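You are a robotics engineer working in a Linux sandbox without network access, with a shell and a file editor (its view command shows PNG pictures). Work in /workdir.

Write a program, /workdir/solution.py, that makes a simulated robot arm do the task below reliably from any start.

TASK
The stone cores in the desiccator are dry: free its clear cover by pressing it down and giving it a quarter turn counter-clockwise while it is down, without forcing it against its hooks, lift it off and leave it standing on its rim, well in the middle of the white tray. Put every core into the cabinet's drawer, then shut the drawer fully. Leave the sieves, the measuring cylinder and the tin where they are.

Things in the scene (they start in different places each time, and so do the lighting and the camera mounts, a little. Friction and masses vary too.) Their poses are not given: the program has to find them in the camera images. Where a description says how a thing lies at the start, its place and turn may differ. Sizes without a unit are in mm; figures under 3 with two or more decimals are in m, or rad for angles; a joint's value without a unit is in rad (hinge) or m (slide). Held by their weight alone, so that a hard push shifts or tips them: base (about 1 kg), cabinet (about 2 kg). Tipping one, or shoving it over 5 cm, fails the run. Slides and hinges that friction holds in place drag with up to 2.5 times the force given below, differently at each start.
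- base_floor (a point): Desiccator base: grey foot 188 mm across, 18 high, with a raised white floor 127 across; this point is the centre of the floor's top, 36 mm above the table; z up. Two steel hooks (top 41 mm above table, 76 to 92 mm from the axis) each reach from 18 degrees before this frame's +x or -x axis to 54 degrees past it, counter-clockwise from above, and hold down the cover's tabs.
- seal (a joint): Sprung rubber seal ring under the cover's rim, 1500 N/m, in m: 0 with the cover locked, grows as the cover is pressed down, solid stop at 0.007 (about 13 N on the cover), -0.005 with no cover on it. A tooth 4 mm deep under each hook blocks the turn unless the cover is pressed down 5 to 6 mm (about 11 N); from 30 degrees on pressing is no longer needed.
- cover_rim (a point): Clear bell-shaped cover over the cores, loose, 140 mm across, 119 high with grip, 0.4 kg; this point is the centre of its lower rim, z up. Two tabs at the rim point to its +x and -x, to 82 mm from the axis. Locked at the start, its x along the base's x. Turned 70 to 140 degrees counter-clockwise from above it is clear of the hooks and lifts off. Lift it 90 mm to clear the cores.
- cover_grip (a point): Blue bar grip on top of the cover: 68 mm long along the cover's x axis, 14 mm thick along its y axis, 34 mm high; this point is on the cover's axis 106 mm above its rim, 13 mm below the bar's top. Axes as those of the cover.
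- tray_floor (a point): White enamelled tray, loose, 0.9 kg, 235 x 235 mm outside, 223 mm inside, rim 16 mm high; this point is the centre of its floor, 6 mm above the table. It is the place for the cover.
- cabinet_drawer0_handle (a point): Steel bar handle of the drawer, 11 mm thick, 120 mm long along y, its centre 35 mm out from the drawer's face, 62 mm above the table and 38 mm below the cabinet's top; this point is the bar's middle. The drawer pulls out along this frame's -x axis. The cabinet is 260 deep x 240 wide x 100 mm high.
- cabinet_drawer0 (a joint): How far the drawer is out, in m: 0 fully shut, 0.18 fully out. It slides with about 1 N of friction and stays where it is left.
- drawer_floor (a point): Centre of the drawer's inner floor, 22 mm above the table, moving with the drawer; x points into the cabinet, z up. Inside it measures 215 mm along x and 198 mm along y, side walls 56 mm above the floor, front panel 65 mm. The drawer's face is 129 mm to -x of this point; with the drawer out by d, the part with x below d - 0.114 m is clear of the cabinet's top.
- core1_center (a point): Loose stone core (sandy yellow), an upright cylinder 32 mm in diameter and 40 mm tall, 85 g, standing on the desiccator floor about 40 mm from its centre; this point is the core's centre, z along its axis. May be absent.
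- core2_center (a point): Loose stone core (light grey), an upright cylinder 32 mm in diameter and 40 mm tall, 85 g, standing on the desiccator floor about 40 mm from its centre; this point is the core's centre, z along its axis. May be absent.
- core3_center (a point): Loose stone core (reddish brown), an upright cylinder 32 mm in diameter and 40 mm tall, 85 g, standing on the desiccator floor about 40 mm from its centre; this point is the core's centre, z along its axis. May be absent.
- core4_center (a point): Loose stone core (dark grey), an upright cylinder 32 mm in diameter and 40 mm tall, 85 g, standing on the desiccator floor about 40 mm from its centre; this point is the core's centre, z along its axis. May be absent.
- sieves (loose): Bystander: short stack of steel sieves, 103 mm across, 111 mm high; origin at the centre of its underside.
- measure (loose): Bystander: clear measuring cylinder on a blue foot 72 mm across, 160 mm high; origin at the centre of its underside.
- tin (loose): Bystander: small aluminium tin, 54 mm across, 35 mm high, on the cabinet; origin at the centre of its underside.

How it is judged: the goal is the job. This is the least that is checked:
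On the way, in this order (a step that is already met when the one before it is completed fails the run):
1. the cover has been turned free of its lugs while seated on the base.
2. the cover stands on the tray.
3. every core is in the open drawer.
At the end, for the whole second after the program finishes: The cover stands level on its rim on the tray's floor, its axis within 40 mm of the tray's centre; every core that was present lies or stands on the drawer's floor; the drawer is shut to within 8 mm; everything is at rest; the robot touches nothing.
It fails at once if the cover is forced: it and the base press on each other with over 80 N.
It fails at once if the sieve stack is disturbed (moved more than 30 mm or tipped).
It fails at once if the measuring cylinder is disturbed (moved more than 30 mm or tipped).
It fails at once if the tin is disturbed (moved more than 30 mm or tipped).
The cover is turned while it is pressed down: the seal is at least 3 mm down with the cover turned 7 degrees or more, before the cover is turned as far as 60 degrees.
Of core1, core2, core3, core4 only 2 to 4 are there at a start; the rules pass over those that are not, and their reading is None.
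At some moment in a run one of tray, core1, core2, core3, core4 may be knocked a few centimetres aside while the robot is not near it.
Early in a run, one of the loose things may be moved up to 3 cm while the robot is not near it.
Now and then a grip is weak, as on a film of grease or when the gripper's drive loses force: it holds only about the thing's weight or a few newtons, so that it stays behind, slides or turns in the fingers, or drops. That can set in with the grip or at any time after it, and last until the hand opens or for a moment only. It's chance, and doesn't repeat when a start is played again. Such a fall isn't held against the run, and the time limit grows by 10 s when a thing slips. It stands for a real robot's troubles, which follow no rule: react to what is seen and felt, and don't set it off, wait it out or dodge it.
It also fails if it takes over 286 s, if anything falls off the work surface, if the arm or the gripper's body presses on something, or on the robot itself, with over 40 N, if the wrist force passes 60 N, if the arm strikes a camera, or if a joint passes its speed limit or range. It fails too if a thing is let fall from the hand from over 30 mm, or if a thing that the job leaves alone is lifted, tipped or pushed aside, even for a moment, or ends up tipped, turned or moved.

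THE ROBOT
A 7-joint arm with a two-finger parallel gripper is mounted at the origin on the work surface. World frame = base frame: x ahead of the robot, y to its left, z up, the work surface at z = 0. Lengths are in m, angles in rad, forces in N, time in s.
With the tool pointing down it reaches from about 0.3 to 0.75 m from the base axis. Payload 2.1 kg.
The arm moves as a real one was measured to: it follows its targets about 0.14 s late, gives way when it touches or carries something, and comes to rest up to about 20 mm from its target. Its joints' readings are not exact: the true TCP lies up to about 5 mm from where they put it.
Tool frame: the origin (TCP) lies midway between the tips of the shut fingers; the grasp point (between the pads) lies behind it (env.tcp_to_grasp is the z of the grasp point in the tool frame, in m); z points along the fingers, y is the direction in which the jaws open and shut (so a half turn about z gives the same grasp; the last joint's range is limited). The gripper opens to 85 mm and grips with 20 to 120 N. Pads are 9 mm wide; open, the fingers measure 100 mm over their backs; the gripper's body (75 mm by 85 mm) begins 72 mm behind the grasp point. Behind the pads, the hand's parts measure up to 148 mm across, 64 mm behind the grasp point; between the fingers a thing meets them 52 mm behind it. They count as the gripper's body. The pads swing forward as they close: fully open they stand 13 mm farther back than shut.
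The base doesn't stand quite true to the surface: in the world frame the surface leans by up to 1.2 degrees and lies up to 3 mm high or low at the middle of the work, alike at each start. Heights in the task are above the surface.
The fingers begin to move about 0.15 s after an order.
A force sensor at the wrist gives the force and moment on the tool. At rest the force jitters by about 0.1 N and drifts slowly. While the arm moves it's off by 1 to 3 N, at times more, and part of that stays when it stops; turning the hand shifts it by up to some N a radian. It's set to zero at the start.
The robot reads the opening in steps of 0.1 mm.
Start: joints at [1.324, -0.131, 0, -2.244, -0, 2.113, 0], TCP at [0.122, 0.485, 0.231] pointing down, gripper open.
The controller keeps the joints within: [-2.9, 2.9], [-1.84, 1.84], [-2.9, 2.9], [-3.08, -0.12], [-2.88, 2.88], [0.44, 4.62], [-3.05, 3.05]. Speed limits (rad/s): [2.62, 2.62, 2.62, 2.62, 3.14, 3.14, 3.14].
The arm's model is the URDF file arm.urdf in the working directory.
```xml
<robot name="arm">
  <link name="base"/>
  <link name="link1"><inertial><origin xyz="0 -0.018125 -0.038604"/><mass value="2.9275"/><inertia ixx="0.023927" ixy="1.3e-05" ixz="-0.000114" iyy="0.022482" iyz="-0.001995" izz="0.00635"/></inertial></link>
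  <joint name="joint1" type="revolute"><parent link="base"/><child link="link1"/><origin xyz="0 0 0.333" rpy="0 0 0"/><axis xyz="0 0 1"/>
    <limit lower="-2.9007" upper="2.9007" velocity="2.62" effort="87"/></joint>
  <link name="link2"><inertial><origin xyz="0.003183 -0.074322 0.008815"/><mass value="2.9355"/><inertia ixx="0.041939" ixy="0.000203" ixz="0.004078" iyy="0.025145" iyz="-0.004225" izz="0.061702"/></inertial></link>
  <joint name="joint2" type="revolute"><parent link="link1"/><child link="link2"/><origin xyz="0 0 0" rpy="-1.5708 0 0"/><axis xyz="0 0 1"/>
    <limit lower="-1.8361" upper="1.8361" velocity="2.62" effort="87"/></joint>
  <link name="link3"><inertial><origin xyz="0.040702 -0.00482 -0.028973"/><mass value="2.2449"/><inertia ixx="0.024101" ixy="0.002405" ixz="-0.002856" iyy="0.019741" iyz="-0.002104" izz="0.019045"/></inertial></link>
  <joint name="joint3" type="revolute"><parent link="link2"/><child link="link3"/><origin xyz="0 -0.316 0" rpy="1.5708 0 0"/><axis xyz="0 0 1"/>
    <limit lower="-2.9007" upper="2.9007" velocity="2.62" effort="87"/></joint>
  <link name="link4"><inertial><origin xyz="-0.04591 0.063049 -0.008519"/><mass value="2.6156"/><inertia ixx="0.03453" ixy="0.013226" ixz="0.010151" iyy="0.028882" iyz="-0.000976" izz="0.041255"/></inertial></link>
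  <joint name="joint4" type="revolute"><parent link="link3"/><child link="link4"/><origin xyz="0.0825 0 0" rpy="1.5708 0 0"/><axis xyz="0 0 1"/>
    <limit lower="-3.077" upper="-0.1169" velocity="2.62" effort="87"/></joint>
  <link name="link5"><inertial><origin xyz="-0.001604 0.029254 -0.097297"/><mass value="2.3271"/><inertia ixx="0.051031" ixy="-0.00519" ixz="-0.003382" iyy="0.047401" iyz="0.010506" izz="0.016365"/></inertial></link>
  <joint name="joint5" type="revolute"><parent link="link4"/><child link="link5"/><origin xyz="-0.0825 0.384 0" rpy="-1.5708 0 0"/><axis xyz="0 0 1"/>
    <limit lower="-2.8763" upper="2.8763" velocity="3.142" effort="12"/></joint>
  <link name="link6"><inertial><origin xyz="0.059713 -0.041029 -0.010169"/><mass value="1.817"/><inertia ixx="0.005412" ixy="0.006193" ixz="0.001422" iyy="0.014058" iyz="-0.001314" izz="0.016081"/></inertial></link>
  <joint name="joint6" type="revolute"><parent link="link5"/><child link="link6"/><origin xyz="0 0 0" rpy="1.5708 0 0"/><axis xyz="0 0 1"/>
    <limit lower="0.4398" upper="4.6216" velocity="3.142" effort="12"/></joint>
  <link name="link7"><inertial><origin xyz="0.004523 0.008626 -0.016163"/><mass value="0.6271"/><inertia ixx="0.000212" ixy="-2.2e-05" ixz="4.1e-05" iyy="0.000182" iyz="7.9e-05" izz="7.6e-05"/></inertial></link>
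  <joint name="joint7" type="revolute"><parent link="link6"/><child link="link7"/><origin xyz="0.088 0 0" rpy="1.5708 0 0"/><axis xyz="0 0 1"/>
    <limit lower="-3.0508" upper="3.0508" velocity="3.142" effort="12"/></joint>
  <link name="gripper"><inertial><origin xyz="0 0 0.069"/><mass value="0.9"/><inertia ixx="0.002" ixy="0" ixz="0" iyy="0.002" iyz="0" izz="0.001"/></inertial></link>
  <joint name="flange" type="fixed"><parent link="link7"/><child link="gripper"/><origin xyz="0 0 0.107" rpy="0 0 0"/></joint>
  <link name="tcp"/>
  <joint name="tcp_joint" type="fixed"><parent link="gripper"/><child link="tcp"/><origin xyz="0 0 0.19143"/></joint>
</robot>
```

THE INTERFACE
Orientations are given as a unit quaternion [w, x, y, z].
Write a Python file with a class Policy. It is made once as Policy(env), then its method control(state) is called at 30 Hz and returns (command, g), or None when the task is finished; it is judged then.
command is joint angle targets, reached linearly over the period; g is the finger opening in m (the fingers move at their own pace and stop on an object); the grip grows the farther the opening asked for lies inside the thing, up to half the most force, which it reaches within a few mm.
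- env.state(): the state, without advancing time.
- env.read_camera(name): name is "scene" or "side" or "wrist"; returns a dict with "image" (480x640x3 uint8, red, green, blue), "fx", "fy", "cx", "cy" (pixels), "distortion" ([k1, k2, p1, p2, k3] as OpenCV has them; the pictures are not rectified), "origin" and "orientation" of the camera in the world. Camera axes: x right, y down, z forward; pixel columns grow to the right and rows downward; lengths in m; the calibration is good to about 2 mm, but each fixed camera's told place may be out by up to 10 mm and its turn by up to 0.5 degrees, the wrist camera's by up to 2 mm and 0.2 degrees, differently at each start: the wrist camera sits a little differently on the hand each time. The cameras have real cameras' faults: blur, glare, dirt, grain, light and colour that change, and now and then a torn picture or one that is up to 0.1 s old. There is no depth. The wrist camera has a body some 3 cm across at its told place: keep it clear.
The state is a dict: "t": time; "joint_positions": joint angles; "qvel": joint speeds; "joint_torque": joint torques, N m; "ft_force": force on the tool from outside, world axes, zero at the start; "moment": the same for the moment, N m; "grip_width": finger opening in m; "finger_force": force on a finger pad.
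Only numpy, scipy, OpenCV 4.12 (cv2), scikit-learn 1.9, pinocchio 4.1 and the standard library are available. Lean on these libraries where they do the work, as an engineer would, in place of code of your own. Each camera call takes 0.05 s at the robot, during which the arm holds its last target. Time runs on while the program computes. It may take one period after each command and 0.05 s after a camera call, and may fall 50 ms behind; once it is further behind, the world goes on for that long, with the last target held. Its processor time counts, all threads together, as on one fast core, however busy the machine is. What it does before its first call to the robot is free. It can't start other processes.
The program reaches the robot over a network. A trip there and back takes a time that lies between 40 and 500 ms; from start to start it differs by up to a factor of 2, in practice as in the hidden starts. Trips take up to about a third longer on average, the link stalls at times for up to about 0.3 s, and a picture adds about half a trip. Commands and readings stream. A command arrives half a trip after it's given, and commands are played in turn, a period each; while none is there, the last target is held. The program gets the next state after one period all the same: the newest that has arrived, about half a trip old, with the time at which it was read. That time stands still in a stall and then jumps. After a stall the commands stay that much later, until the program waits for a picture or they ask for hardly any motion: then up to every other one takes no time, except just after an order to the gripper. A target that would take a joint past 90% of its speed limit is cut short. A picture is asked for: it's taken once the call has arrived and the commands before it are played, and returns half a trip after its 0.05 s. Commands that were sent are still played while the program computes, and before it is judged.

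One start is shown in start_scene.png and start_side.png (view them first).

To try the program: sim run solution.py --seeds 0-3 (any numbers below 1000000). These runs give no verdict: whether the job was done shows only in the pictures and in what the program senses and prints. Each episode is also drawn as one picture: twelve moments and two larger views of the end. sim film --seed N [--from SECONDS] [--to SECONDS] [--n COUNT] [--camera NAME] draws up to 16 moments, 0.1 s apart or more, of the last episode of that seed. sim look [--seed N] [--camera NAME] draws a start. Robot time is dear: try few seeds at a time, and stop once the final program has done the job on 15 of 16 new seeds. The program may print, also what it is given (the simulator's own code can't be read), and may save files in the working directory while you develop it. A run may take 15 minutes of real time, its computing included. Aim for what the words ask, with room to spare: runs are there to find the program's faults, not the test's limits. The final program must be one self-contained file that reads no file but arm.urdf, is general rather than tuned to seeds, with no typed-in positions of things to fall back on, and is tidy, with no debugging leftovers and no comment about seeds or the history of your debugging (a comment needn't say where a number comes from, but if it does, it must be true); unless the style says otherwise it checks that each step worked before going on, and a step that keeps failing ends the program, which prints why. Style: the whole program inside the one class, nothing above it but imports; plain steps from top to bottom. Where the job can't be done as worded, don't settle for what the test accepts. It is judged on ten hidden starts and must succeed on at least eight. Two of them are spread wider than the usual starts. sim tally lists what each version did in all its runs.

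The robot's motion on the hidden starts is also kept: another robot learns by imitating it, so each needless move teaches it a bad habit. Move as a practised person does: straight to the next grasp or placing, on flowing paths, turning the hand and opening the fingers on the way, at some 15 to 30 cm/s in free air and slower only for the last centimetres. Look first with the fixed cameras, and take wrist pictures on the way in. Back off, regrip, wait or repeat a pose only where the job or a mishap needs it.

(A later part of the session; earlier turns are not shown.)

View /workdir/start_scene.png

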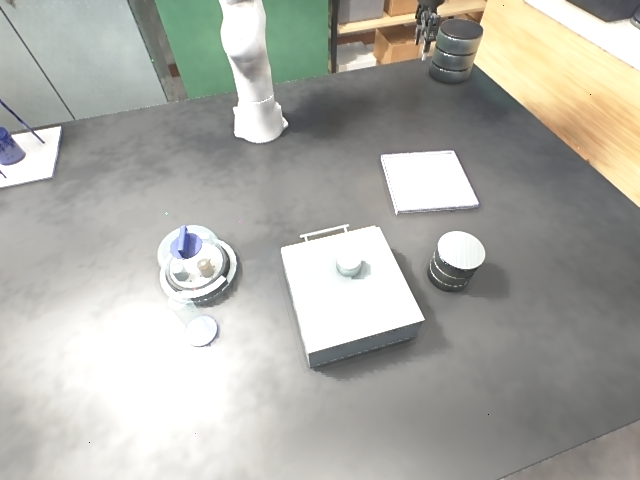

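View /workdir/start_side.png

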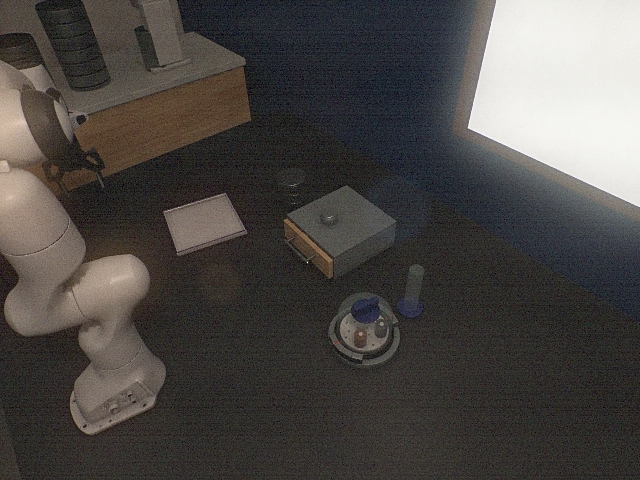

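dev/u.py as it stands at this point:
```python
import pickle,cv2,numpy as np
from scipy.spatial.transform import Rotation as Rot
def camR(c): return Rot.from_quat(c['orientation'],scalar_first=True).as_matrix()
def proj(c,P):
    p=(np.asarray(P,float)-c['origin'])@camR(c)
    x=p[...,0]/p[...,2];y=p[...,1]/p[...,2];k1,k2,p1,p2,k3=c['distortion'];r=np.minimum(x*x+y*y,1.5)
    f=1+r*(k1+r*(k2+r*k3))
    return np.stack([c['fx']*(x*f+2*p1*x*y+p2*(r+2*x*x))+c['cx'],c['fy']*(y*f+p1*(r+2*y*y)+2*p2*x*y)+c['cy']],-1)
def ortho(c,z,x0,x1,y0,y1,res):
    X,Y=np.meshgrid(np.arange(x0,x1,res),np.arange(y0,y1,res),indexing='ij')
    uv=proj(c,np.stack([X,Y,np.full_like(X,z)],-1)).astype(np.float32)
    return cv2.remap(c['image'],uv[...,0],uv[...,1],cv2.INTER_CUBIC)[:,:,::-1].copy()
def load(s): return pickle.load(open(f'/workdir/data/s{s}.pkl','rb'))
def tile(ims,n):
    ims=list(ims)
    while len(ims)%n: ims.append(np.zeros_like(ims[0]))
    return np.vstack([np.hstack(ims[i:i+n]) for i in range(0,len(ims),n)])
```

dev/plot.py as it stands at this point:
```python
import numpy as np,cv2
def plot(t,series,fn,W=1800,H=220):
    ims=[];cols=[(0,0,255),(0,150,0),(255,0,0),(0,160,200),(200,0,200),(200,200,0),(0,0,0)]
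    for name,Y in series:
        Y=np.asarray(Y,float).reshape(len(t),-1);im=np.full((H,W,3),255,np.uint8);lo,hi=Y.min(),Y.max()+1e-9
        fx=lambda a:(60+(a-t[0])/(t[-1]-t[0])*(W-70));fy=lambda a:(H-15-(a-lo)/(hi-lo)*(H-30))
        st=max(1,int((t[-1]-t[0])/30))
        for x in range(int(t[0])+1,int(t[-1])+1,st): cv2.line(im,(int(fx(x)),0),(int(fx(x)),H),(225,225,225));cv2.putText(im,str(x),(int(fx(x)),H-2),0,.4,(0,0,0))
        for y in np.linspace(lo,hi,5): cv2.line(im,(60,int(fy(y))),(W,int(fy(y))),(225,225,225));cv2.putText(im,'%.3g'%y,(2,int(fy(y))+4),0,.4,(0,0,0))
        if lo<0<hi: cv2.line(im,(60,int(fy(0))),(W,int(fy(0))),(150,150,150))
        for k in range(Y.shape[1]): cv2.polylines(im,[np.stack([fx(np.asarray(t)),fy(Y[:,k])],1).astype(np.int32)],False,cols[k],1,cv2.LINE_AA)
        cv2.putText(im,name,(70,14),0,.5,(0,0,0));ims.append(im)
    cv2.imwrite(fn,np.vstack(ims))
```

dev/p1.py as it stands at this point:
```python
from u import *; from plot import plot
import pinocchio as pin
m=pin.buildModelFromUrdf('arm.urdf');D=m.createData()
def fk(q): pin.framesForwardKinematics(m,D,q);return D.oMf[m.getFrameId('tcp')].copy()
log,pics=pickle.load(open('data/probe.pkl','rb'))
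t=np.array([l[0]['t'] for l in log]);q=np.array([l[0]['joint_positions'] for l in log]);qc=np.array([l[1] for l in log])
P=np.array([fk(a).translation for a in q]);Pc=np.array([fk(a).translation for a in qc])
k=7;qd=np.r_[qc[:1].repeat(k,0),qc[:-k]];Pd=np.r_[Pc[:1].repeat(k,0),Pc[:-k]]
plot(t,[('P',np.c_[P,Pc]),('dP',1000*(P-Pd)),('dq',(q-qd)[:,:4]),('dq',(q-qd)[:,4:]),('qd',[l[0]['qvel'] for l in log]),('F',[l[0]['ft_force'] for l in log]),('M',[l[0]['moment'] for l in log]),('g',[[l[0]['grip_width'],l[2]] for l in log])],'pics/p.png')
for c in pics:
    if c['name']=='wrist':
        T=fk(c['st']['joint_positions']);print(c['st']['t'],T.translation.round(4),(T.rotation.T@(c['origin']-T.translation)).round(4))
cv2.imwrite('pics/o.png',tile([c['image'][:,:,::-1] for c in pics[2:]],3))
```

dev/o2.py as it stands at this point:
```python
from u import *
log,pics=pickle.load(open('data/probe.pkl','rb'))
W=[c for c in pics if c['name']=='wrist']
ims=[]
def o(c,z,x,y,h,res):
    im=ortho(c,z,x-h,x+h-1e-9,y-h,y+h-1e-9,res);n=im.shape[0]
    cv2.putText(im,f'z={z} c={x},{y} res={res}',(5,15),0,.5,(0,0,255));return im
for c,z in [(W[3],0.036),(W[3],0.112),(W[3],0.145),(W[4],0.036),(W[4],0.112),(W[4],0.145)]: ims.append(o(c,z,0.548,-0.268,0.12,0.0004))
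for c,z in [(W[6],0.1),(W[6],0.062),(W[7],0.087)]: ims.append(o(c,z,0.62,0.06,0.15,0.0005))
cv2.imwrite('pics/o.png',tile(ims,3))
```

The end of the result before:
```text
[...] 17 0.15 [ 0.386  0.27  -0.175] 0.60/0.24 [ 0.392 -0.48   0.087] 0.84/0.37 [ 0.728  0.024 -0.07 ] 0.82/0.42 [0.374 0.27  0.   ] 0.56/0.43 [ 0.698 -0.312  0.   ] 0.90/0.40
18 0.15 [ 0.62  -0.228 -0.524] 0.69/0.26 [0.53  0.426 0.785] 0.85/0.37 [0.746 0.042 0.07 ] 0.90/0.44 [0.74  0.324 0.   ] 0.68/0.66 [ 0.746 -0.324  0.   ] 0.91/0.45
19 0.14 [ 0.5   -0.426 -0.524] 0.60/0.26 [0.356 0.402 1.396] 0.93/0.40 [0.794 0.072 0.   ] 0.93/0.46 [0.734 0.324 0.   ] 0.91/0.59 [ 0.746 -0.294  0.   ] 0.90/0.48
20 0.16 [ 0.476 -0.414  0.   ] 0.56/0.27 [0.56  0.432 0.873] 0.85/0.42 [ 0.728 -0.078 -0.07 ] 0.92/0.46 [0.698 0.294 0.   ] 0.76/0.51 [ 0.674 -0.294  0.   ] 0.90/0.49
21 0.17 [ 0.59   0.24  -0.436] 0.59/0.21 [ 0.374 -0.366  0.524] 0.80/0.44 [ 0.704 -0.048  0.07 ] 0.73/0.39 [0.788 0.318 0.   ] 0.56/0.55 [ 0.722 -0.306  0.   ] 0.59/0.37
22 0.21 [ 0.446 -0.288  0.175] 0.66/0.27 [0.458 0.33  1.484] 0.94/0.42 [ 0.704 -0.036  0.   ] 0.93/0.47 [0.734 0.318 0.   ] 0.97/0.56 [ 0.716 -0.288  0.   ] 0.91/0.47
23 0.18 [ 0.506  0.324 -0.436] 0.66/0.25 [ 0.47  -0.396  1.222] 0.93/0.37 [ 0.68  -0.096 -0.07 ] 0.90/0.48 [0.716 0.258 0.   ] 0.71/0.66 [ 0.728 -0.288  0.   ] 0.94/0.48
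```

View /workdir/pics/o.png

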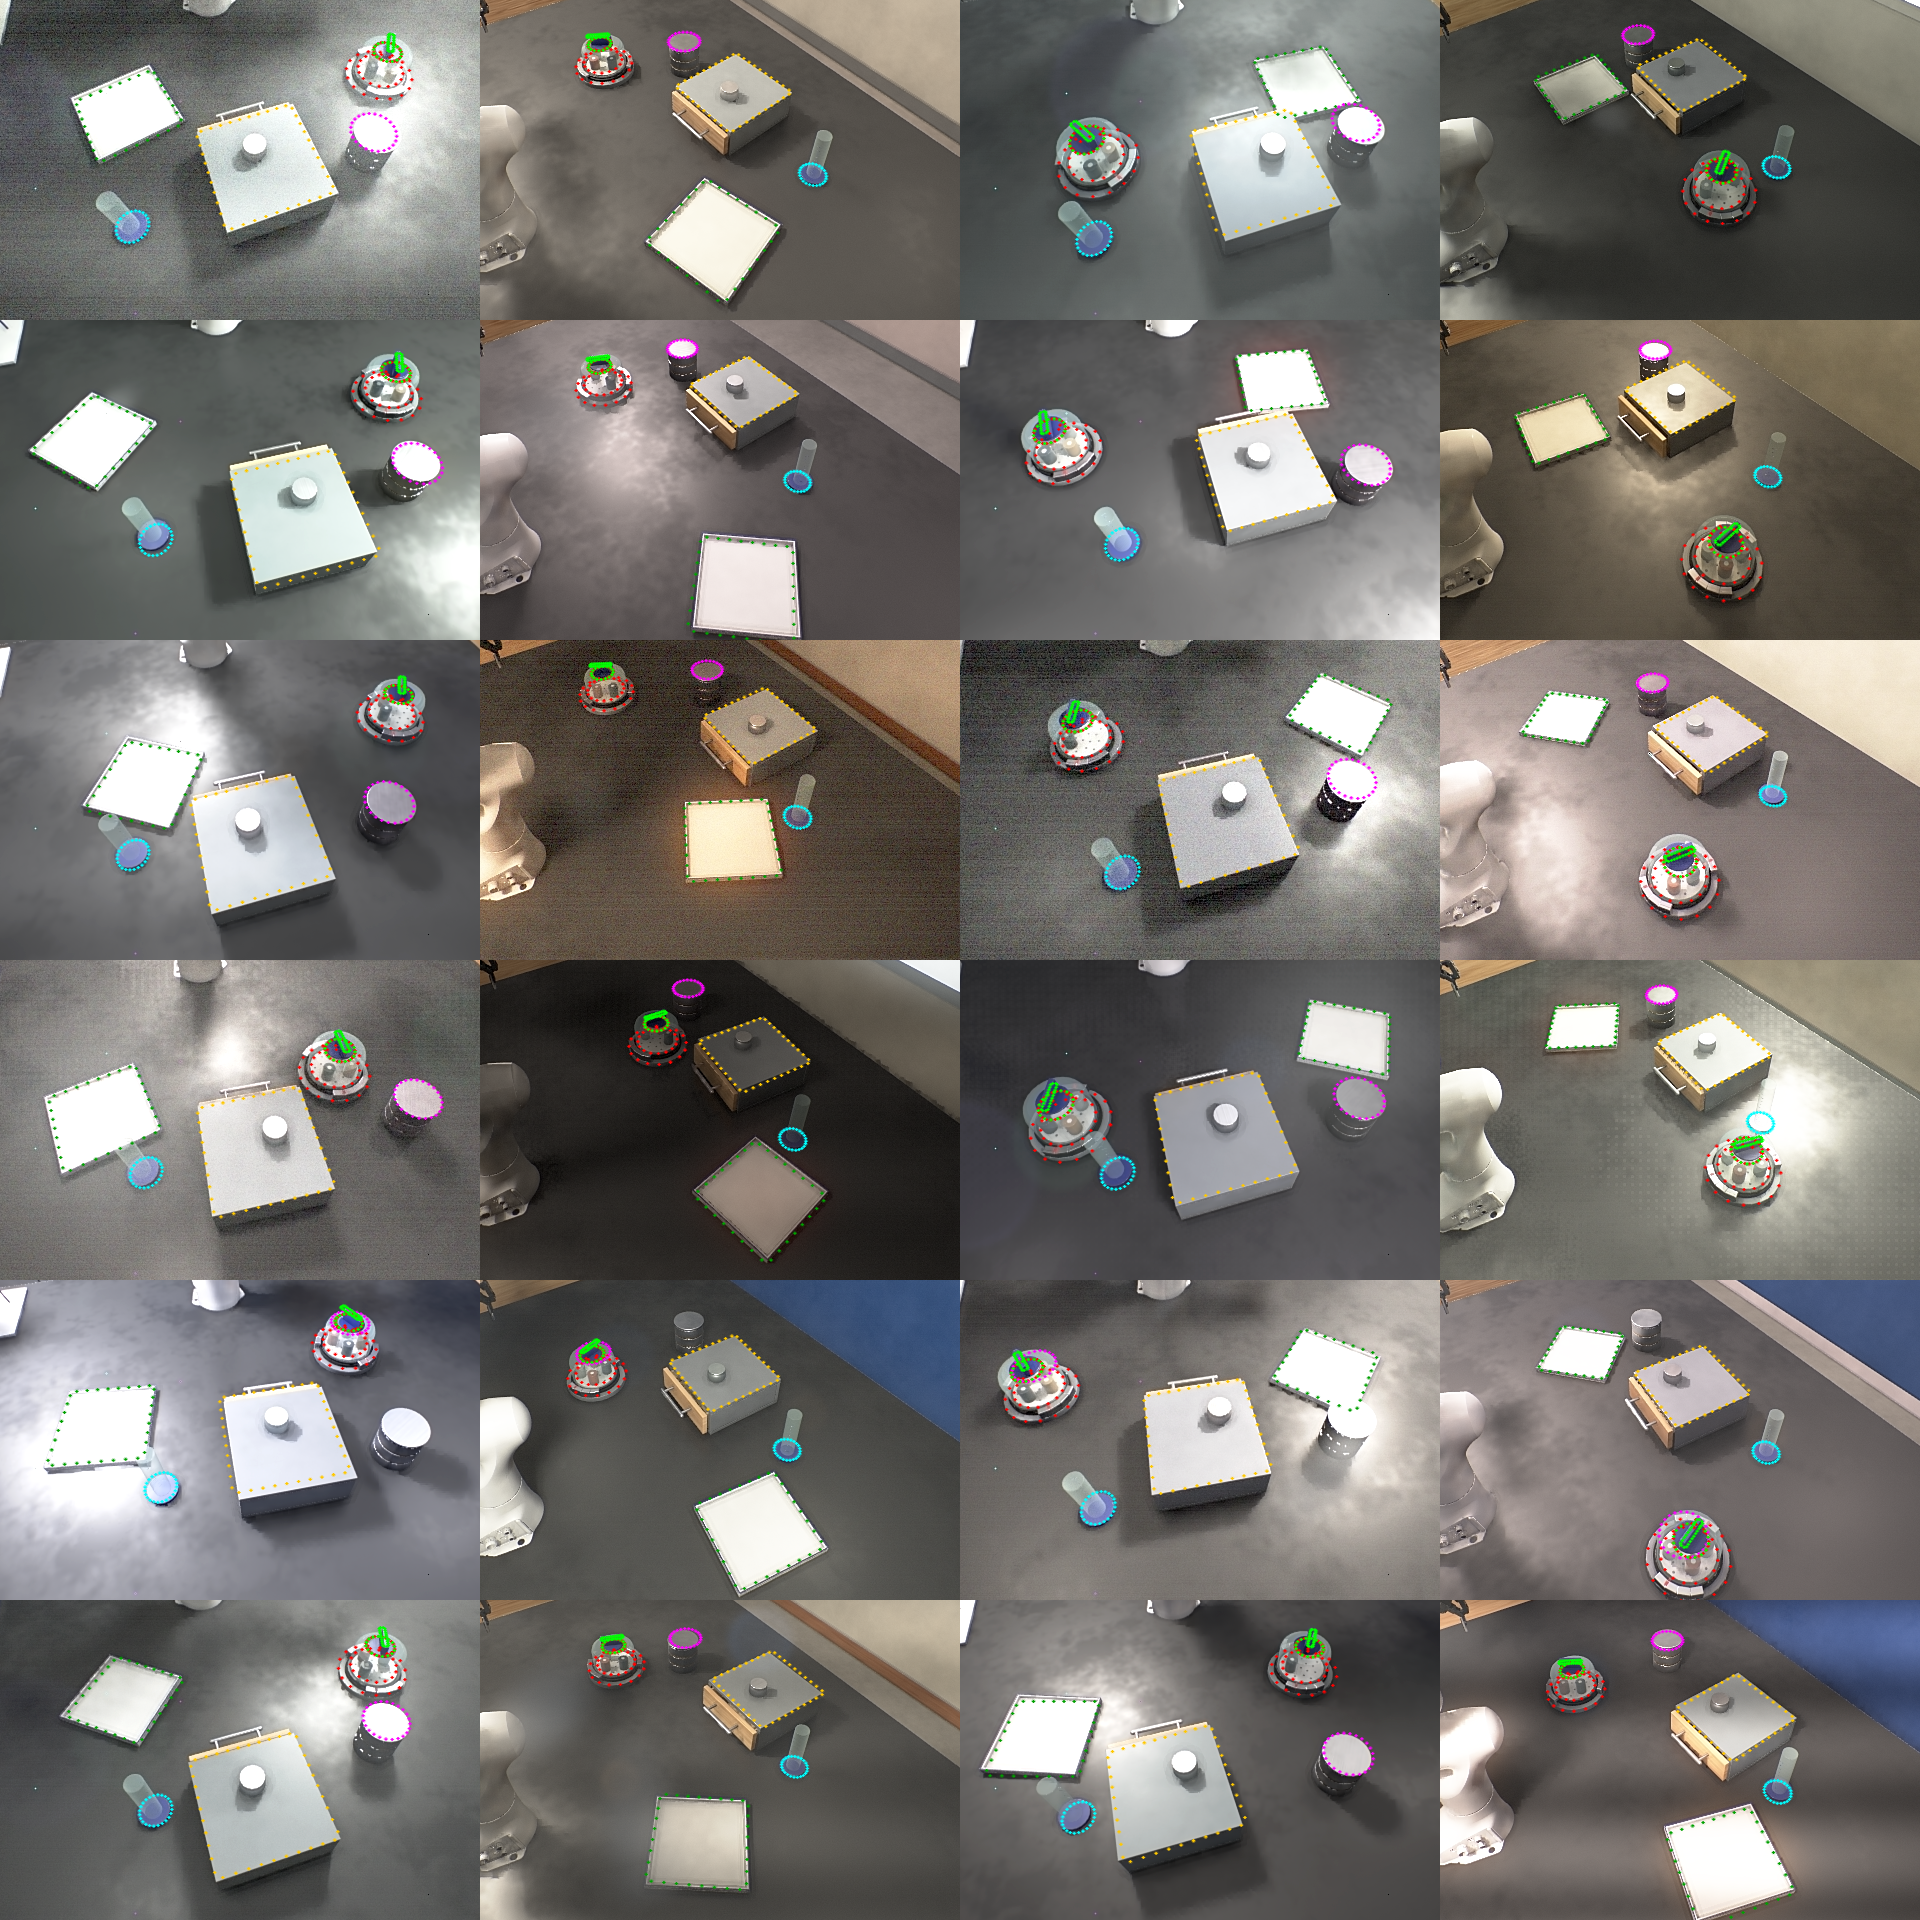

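```bash
cd /workdir; cat > dev/head.py <<'E'
import cv2
import numpy as np
import pinocchio as pin
from scipy.spatial.transform import Rotation


class Policy:
    DT = 1 / 30
    def __init__(self, env):
        cv2.setNumThreads(1)
        self.env = env
        self.model = pin.buildModelFromUrdf("arm.urdf")
        self.data = self.model.createData()
        self.tcp_frame = self.model.getFrameId("tcp")
        self.flange_frame = self.model.getFrameId("gripper")
        V=self
        self.base_shape = np.r_[V.circle(.094,.018,V.ANY,32),V.circle(.0635,.036,V.BRIGHT,32)]
        self.cover_shape = np.r_[V.circle(.037,.107,V.BLUE,32),V.box(-.034,.034,.007,.14,V.ANY,12,3)]
        self.closed_shape = np.r_[V.circle(.037,.107,V.BLUE,24),self.base_shape[::2]]
        self.tray_shape = V.box(-.115,.115,.115,.012,V.BRIGHT,10,10)
        self.cabinet_shape = V.box(0,.244,.119,.1,V.ANY,10,10)
        self.handle_shape = np.r_[V.box(-.0055,.0055,.062,.062,V.ANY,1,16), V.box(.035,.049,.112,.087,V.ANY,2,12),
            V.box(.008,.03,.004,.062,V.ANY,3,1)[[0,1,2,4,5,6]]+[0,.05,0,0,0,0],V.box(.008,.03,.004,.062,V.ANY,3,1)[[0,1,2,4,5,6]]-[0,.05,0,0,0,0]]
        self.core_shape = np.r_[V.circle(.016,.04,V.ANY,24),V.circle(.0055,.04,V.BRIGHT,12)]
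        self.steps = self.job()

    def control(self, state):
        self.state = state
        try:
            next(self.steps)
        except StopIteration:
            return None
        except RuntimeError as reason:
            print("Stopped:", reason)
            return None
        return self.servo(), self.opening

    def look(self, name):
        view = self.prepare(self.env.read_camera(name))
        self.state = self.env.state()
        return view

    def job(self):
        self.q_ref = self.state["joint_positions"].copy()
        self.q_speed = np.zeros(7); self.drag = np.zeros(7); self.trim = np.zeros(3); self.push = np.zeros(3)
        self.opening = 0.085; self.free = True
        T = self.tool(self.q_ref)
        self.goal = np.r_[T.translation, np.arctan2(T.rotation[1,0],T.rotation[0,0])]
        self.trail = [self.goal[:3].copy()]*20
        views = [self.look("scene"), self.look("side")]
        C=np.array([.5,0,0]);R=(.3,.62)
        base,sc = self.search(views,self.closed_shape,C,R,.006)
        tray,sc = self.search(views,self.tray_shape,C,R,.006,np.radians(np.arange(0,90,5)))
        cab,sc = self.search(views,self.cabinet_shape,C+[.1,0,0],(.2,.35),.006,np.radians(np.arange(-40,41,4)))
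        yaws=np.radians(np.arange(-90,90,5))
        base[3]=yaws[sum(self.scores(v,self.cover_shape,base,.016,.002,yaws).max((1,2)) for v in views).argmax()]
        print(base,tray,cab)
        # cover
        self.opening=0.045
        yield from self.move((base+[0,0,.2,0],.28))
        v=self.look("wrist")
        p,sc=self.search([v],np.r_[self.cover_shape,self.base_shape],base,.045,.003,base[3]+np.radians(np.arange(-20,21,5)))
        base,fit=self.fit(v,np.r_[self.cover_shape,self.base_shape],p,[.01,.01,.006,.2])
        print('cover',p,sc,base,fit)
        yield from self.move((base+[0,0,.15,0],.15),(base+[0,0,.114,0],.08),blend=.4)
        yield from self.close()
        f0=self.state["ft_force"].copy()
        self.goal[:3]=self.tool(self.state["joint_positions"]).translation
        for i in range(24):
            self.push[2]=-17*min(1,(i+1)/15); self.goal[2]-=.007/15*(i<15)
            yield
        print('pressed',self.state["ft_force"]-f0)
        yield from self.move((self.goal+[0,0,0,np.radians(93)],.12))
        for i in range(12):
            self.push[2]=-17+21*(i+1)/12; self.goal[2]+=.012/12
            yield
        self.free=True
        yield from self.move((self.goal+[0,0,.012,0],.04),(self.goal+[0,0,.095,0],.15),(np.r_[tray[:2],.17,np.pi/2+cab[3]],.25))
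        v=self.look("wrist")
        p,sc=self.search([v],self.tray_shape,tray,.06,.004,tray[3]+np.radians(np.arange(-20,21,4)))
        tray,fit=self.fit(v,self.tray_shape,p,[.01,.01,.004,.2])
        print('tray',p,sc,tray,fit)
        f0=self.state["ft_force"].copy()
        yield from self.move((np.r_[tray[:2],.115+tray[2],self.goal[3]],.12),(np.r_[tray[:2],.085+tray[2],self.goal[3]],.03),blend=.4,until=lambda:self.state["ft_force"][2]-f0[2]>4 and self.goal[2]<.115)
        self.push[2]=0
        yield from self.release(.035)
        # drawer
        ax=np.array([np.cos(cab[3]),np.sin(cab[3]),0,0]);ay=np.array([-ax[1],ax[0],0,0]); Z=np.array([0,0,1.,0]); W=np.array([0,0,0,1.])
        handle=cab-.06*ax
        yield from self.move((self.goal+.06*Z,.2),(handle+.16*Z+W*np.pi/2+.02*ay,.25))
        v=self.look("wrist")
        p,sc=self.search([v],self.handle_shape,handle,.045,.002,cab[3]+np.radians(np.arange(-6,7,2)))
        handle,fit=self.fit(v,self.handle_shape,p,[.01,.01,.005,.2])
        print('handle',p,sc,handle,fit)
        ax=np.array([np.cos(handle[3]),np.sin(handle[3]),0,0]);ay=np.array([-ax[1],ax[0],0,0])
        p,sc=self.search([v],self.cabinet_shape,handle+.065*ax,.024,.002,[handle[3]])
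        out=(p-handle)@ax-.05
        print('out',out,sc)
        self.opening=.032
        yield from self.move((handle+.1*Z+W*np.pi/2,.15),(handle+.051*Z+W*np.pi/2,.08),blend=.4)
        yield from self.close()
        yield from self.move((self.goal-(.155-out)*ax,.15))
        shut=handle+out*ax
        handle=shut-.155*ax
        yield from self.release(.032)
        legs=[(self.goal+.08*Z,.2)]
        hover=np.r_[base[:3],cab[3]]+.15*Z+.03*ax
        for n,(a,b) in enumerate([(-.02,.042),(-.02,-.042),(-.068,.042),(-.068,-.042)]):
            yield from self.move(*legs,(hover,.25))
            self.opening=.052
            v=self.look("wrist")
            if n==0: self.look('side'); self.look('scene')
            b2,fit=self.fit(v,self.base_shape,base,[.01,.01,.005,.01],(8,5,3,2))
            s=self.scores(v,self.core_shape,b2+.036*Z,.06,.0015,[0.])[0]
            cores=[]
            for k in range(5):
                i,j=np.unravel_index(s.argmax(),s.shape)
                cores.append((b2[0]+.0015*(i-s.shape[0]//2),b2[1]+.0015*(j-s.shape[0]//2),s[i,j]))
                cv2.circle(s,(int(j),int(i)),18,0,-1)
            print('base',b2,fit,np.round(cores,3).tolist())
            cores=[c for c in cores if c[2]>.45]
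            if not cores: break
            c=max(cores); c=np.r_[c[:2],b2[2],cab[3]]
            yield from self.move((c+.095*Z,.15),(c+.046*Z,.1),blend=.4)
            yield from self.close()
            self.free=True
            spot=handle+(.164+a)*ax+b*ay
            yield from self.move((c+.125*Z,.18),(spot+.125*Z,.25),(spot+.045*Z,.15),(spot+.031*Z,.05))
            yield from self.release(.05)
            legs=[(spot+.125*Z,.2)]
            if len(cores)==1: break
        self.opening=0.005
        front=handle-.03*ax
        yield from self.move(*legs,(front+.125*Z,.25))
        self.look('wrist')
        yield from self.move((front+.052*Z,.15),(shut-.025*ax+.052*Z,.12),(shut-.007*ax+.052*Z,.03),blend=.4)
        for i in range(10): yield
        yield from self.move((self.goal-.02*ax,.1),(self.goal-.04*ax+.09*Z,.2))
        self.look('wrist');self.look('side'); self.look('scene')

    def close(self):
        self.free=False
        self.opening=0.0
        for i in range(40):
            yield
            if self.state["finger_force"]>15 and i>8: break
        for i in range(3): yield
        print('grip',self.state['t'],self.state["grip_width"],self.state["finger_force"],self.tool(self.state["joint_positions"]).translation-self.goal[:3])

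    def release(self,opening):
        self.opening=opening
        for i in range(30):
            yield
            if self.state["grip_width"]>opening-.008: break
        self.free=True

    def move(self, *legs, blend=0.6, until=None):
        poses = np.array([self.goal] + [pose for pose, _ in legs])
        steps = np.diff(poses, axis=0)
        lengths = np.maximum(np.linalg.norm(steps[:, :3], axis=1), 0.14 * abs(steps[:, 3]))
        times = np.r_[0, np.cumsum(lengths / [speed for _, speed in legs] + 1e-3)]
        window = np.hanning(round(blend / self.DT) + 1)
        ticks = np.arange(-blend, times[-1] + blend + self.DT, self.DT)
        path = np.array([np.convolve(np.interp(ticks, times, p), window / window.sum(), "valid") for p in poses.T]).T
        for pose in path[2:]:
            self.goal = pose
            yield
            if until and until():
                return True
        return False

    def tool(self, q):
        pin.framesForwardKinematics(self.model, self.data, q)
        return self.data.oMf[self.tcp_frame].copy()

    def jacobian(self, q, frame):
        return pin.computeFrameJacobian(self.model, self.data, q, frame, pin.LOCAL_WORLD_ALIGNED)

    def servo(self):
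        axes = pin.rpy.rpyToMatrix(np.pi, 0, self.goal[3])
        q = self.q_ref.copy()
        used = [0, 1, 3, 4, 5, 6]
        for _ in range(2):
            tool = self.tool(q)
            error = np.r_[self.goal[:3] - tool.translation, pin.log3(axes @ tool.rotation.T)]
            q[used] += np.linalg.solve(self.jacobian(q, self.tcp_frame)[:, used], error)
        step = q - self.q_ref
        speed = step / self.DT
        acceleration = np.clip((speed - self.q_speed) / self.DT, -4, 4)
        self.q_ref, self.q_speed = q, speed
        self.drag += (np.sign(step) - self.drag) * np.minimum(abs(step) / 0.002, 0.5)
        self.trail = self.trail[1:] + [self.goal[:3].copy()]
        if self.free:
            trail = np.array(self.trail[8:]) - self.tool(self.state["joint_positions"]).translation
            a, d = trail[:-1], np.diff(trail, axis=0)
            gaps = a + d * np.clip(-(a * d).sum(1) / ((d * d).sum(1) + 1e-12), 0, 1)[:, None]
            gap = gaps[np.linalg.norm(gaps, axis=1).argmin()]
            self.trim = np.clip(0.99 * self.trim + 1800 * self.DT * np.clip(gap, -0.004, 0.004), -4, 4)
        J = self.jacobian(q, self.flange_frame)
        stiffness = np.diag([40, 30, 50, 25, 35, 25, 10]) + J.T * np.repeat([400, 15], 3) @ J
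        damping = np.diag([4, 6, 5, 5, 3, 2, 1]) + J.T * np.repeat([37, 2], 3) @ J
        mass = pin.crba(self.model, self.data, q)
        torque = mass @ acceleration + damping @ speed + self.drag * [0.9, 1.4, 0, 0.9, 0.3, 0.45, 0.37] + J[2] * 2.2
        torque += self.jacobian(q, self.tcp_frame)[:3].T @ (self.push + self.trim)
        return q + np.linalg.solve(stiffness, torque)

E
cat > dev/dbg.py <<'E'


import pickle, time
_P = Policy
class Policy(_P):
    def __init__(s, env):
        np.set_printoptions(precision=4, suppress=True, linewidth=200)
        s._log=[]; s._pics=[]
        super().__init__(env)
    def look(s, name):
        v=super().look(name)
        s._pics.append({**{k:v[k] for k in ['image','fx','fy','cx','cy','distortion','origin','orientation']},'name':name,'st':s.state,'goal':s.goal.copy()})
        return v
    def control(s, st):
        try: r=super().control(st)
        except Exception:
            import traceback; print(traceback.format_exc()); r=None
        if r is not None: s._log.append((st,r[0].copy(),r[1],s.goal.copy(),s.trim.copy(),s.push.copy()))
        if r is None or (np.linalg.norm(st['ft_force'])>35 and not hasattr(s,'_d')):
            s._d=1
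            pickle.dump((s._log,s._pics),open('/workdir/data/run_SEED.pkl','wb'))
        return r
E
cat > dev/go.sh <<'E'
#!/bin/bash
# usage: go.sh program seed...
cd /workdir; P=$1; shift
for s in "$@"; do
 ( cat $P dev/dbg.py | sed "s/run_SEED/run_$s/" > dev/r_$s.py; sim run dev/r_$s.py --seeds $s > data/out_$s.txt 2>&1; rm dev/r_$s.py ) &
 while [ $(jobs -r | wc -l) -ge ${J:-1} ]; do sleep 1; done
done; wait
for s in "$@"; do cat data/out_$s.txt; done
E
chmod +x dev/go.sh
cat > dev/show.py <<'E'
from u import *; from plot import plot; import sys
import pinocchio as pin
m=pin.buildModelFromUrdf('arm.urdf');D=m.createData()
def fk(q): pin.framesForwardKinematics(m,D,q);return D.oMf[m.getFrameId('tcp')].copy()
log,pics=pickle.load(open(f'data/run_{sys.argv[1]}.pkl','rb'))
t=np.array([l[0]['t'] for l in log]);T=[fk(l[0]['joint_positions']) for l in log];P=np.array([a.translation for a in T]);G=np.array([l[3] for l in log])
yaw=np.unwrap([np.arctan2(a.rotation[1,0],a.rotation[0,0]) for a in T]);tilt=np.degrees([a.rotation[:2,2] for a in T])
k=float(sys.argv[4]) if len(sys.argv)>4 else 3.5;n=np.arange(len(t));Gd=np.stack([np.interp(n-k,n,G[:,i]) for i in range(4)],1)
a,b=(float(sys.argv[2]),float(sys.argv[3])) if len(sys.argv)>3 else (0,1e9);ok=(t>a)&(t<b)
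S=lambda k:np.array([l[0][k] for l in log])
sp=np.linalg.norm([pin.computeFrameJacobian(m,D,l[0]['joint_positions'],m.getFrameId('tcp'),pin.LOCAL_WORLD_ALIGNED)[:3]@l[0]['qvel'] for l in log],axis=1)
ser=[('z,speed',np.c_[P[:,2],G[:,2],sp]),('dP',np.clip(1000*(P-Gd[:,:3]),-12,12)),('dyaw,tilt',np.clip(np.c_[np.degrees(yaw-Gd[:,3]),tilt],-6,6)),('trim',np.array([l[4] for l in log])),('F',S('ft_force')),('M',S('moment')),('g',np.c_[S('grip_width'),[l[2] for l in log],S('finger_force')/1000])]
plot(t[ok],[(n,y[ok]) for n,y in ser],'pics/p.png',H=200)
ims=[]
for c in pics[2:]:
    if a<c['st']['t']<b:
        im=c['image'][:,:,::-1].copy();cv2.putText(im,'%.1f'%c['st']['t'],(5,25),0,.8,(0,0,255),2);ims.append(im)
if ims: cv2.imwrite('pics/o.png',tile(ims,3))
E
(cat dev/head.py; sed -n '7,$p' dev/vis.py) > dev/v1.py; time dev/go.sh dev/v1.py 3; python dev/show.py 3
```

```text
seed 3: ran (34.01 s, 0.11 s of it while the program computed)
  peaks (forces smoothed over 0.04 s; joint_speed as a share of its limit): {'wrist_N': 21.03, 'joint_speed': 0.6}
  printed:
    [ 0.464  -0.378   0.      0.0873] [0.374  0.252  0.     1.3963] [0.57  0.072 0.    0.   ]
    cover [ 0.461  -0.375   0.      0.0873] 0.64934593 [ 0.4612 -0.3745  0.0073  0.1048] 0.4523809523809524
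    grip 6.0583 0.011658 61.55123352080409 [ 0.0023 -0.0003 -0.0008]
    pressed [-1.2218 -0.1014 16.0427]
    tray [0.37   0.256  0.     1.3963] 0.56596935 [ 0.3704  0.2557 -0.0001  1.4154] 0.75
    handle [ 0.508   0.08    0.     -0.0349] 0.8293919 [ 0.5075  0.0792  0.0015 -0.0079] 0.8648648648648649
    out 0.008968518105588567 0.48693675
    grip 18.7 0.006298 60.76142817735672 [ 0.0001 -0.0006 -0.0015]
    base [ 0.4598 -0.3735  0.0071  0.1048] 0.03125 [[0.52, -0.417, 0.15], [0.52, -0.339, 0.143], [0.518, -0.388, 0.047], [0.505, -0.361, 0.028], [0.497, -0.318, 0.009]]
seed 3 drawn, picture: /workdir/pics/film_28_3.png
1 run

real	1m3.608s
user	0m0.437s
sys	0m0.243s
```

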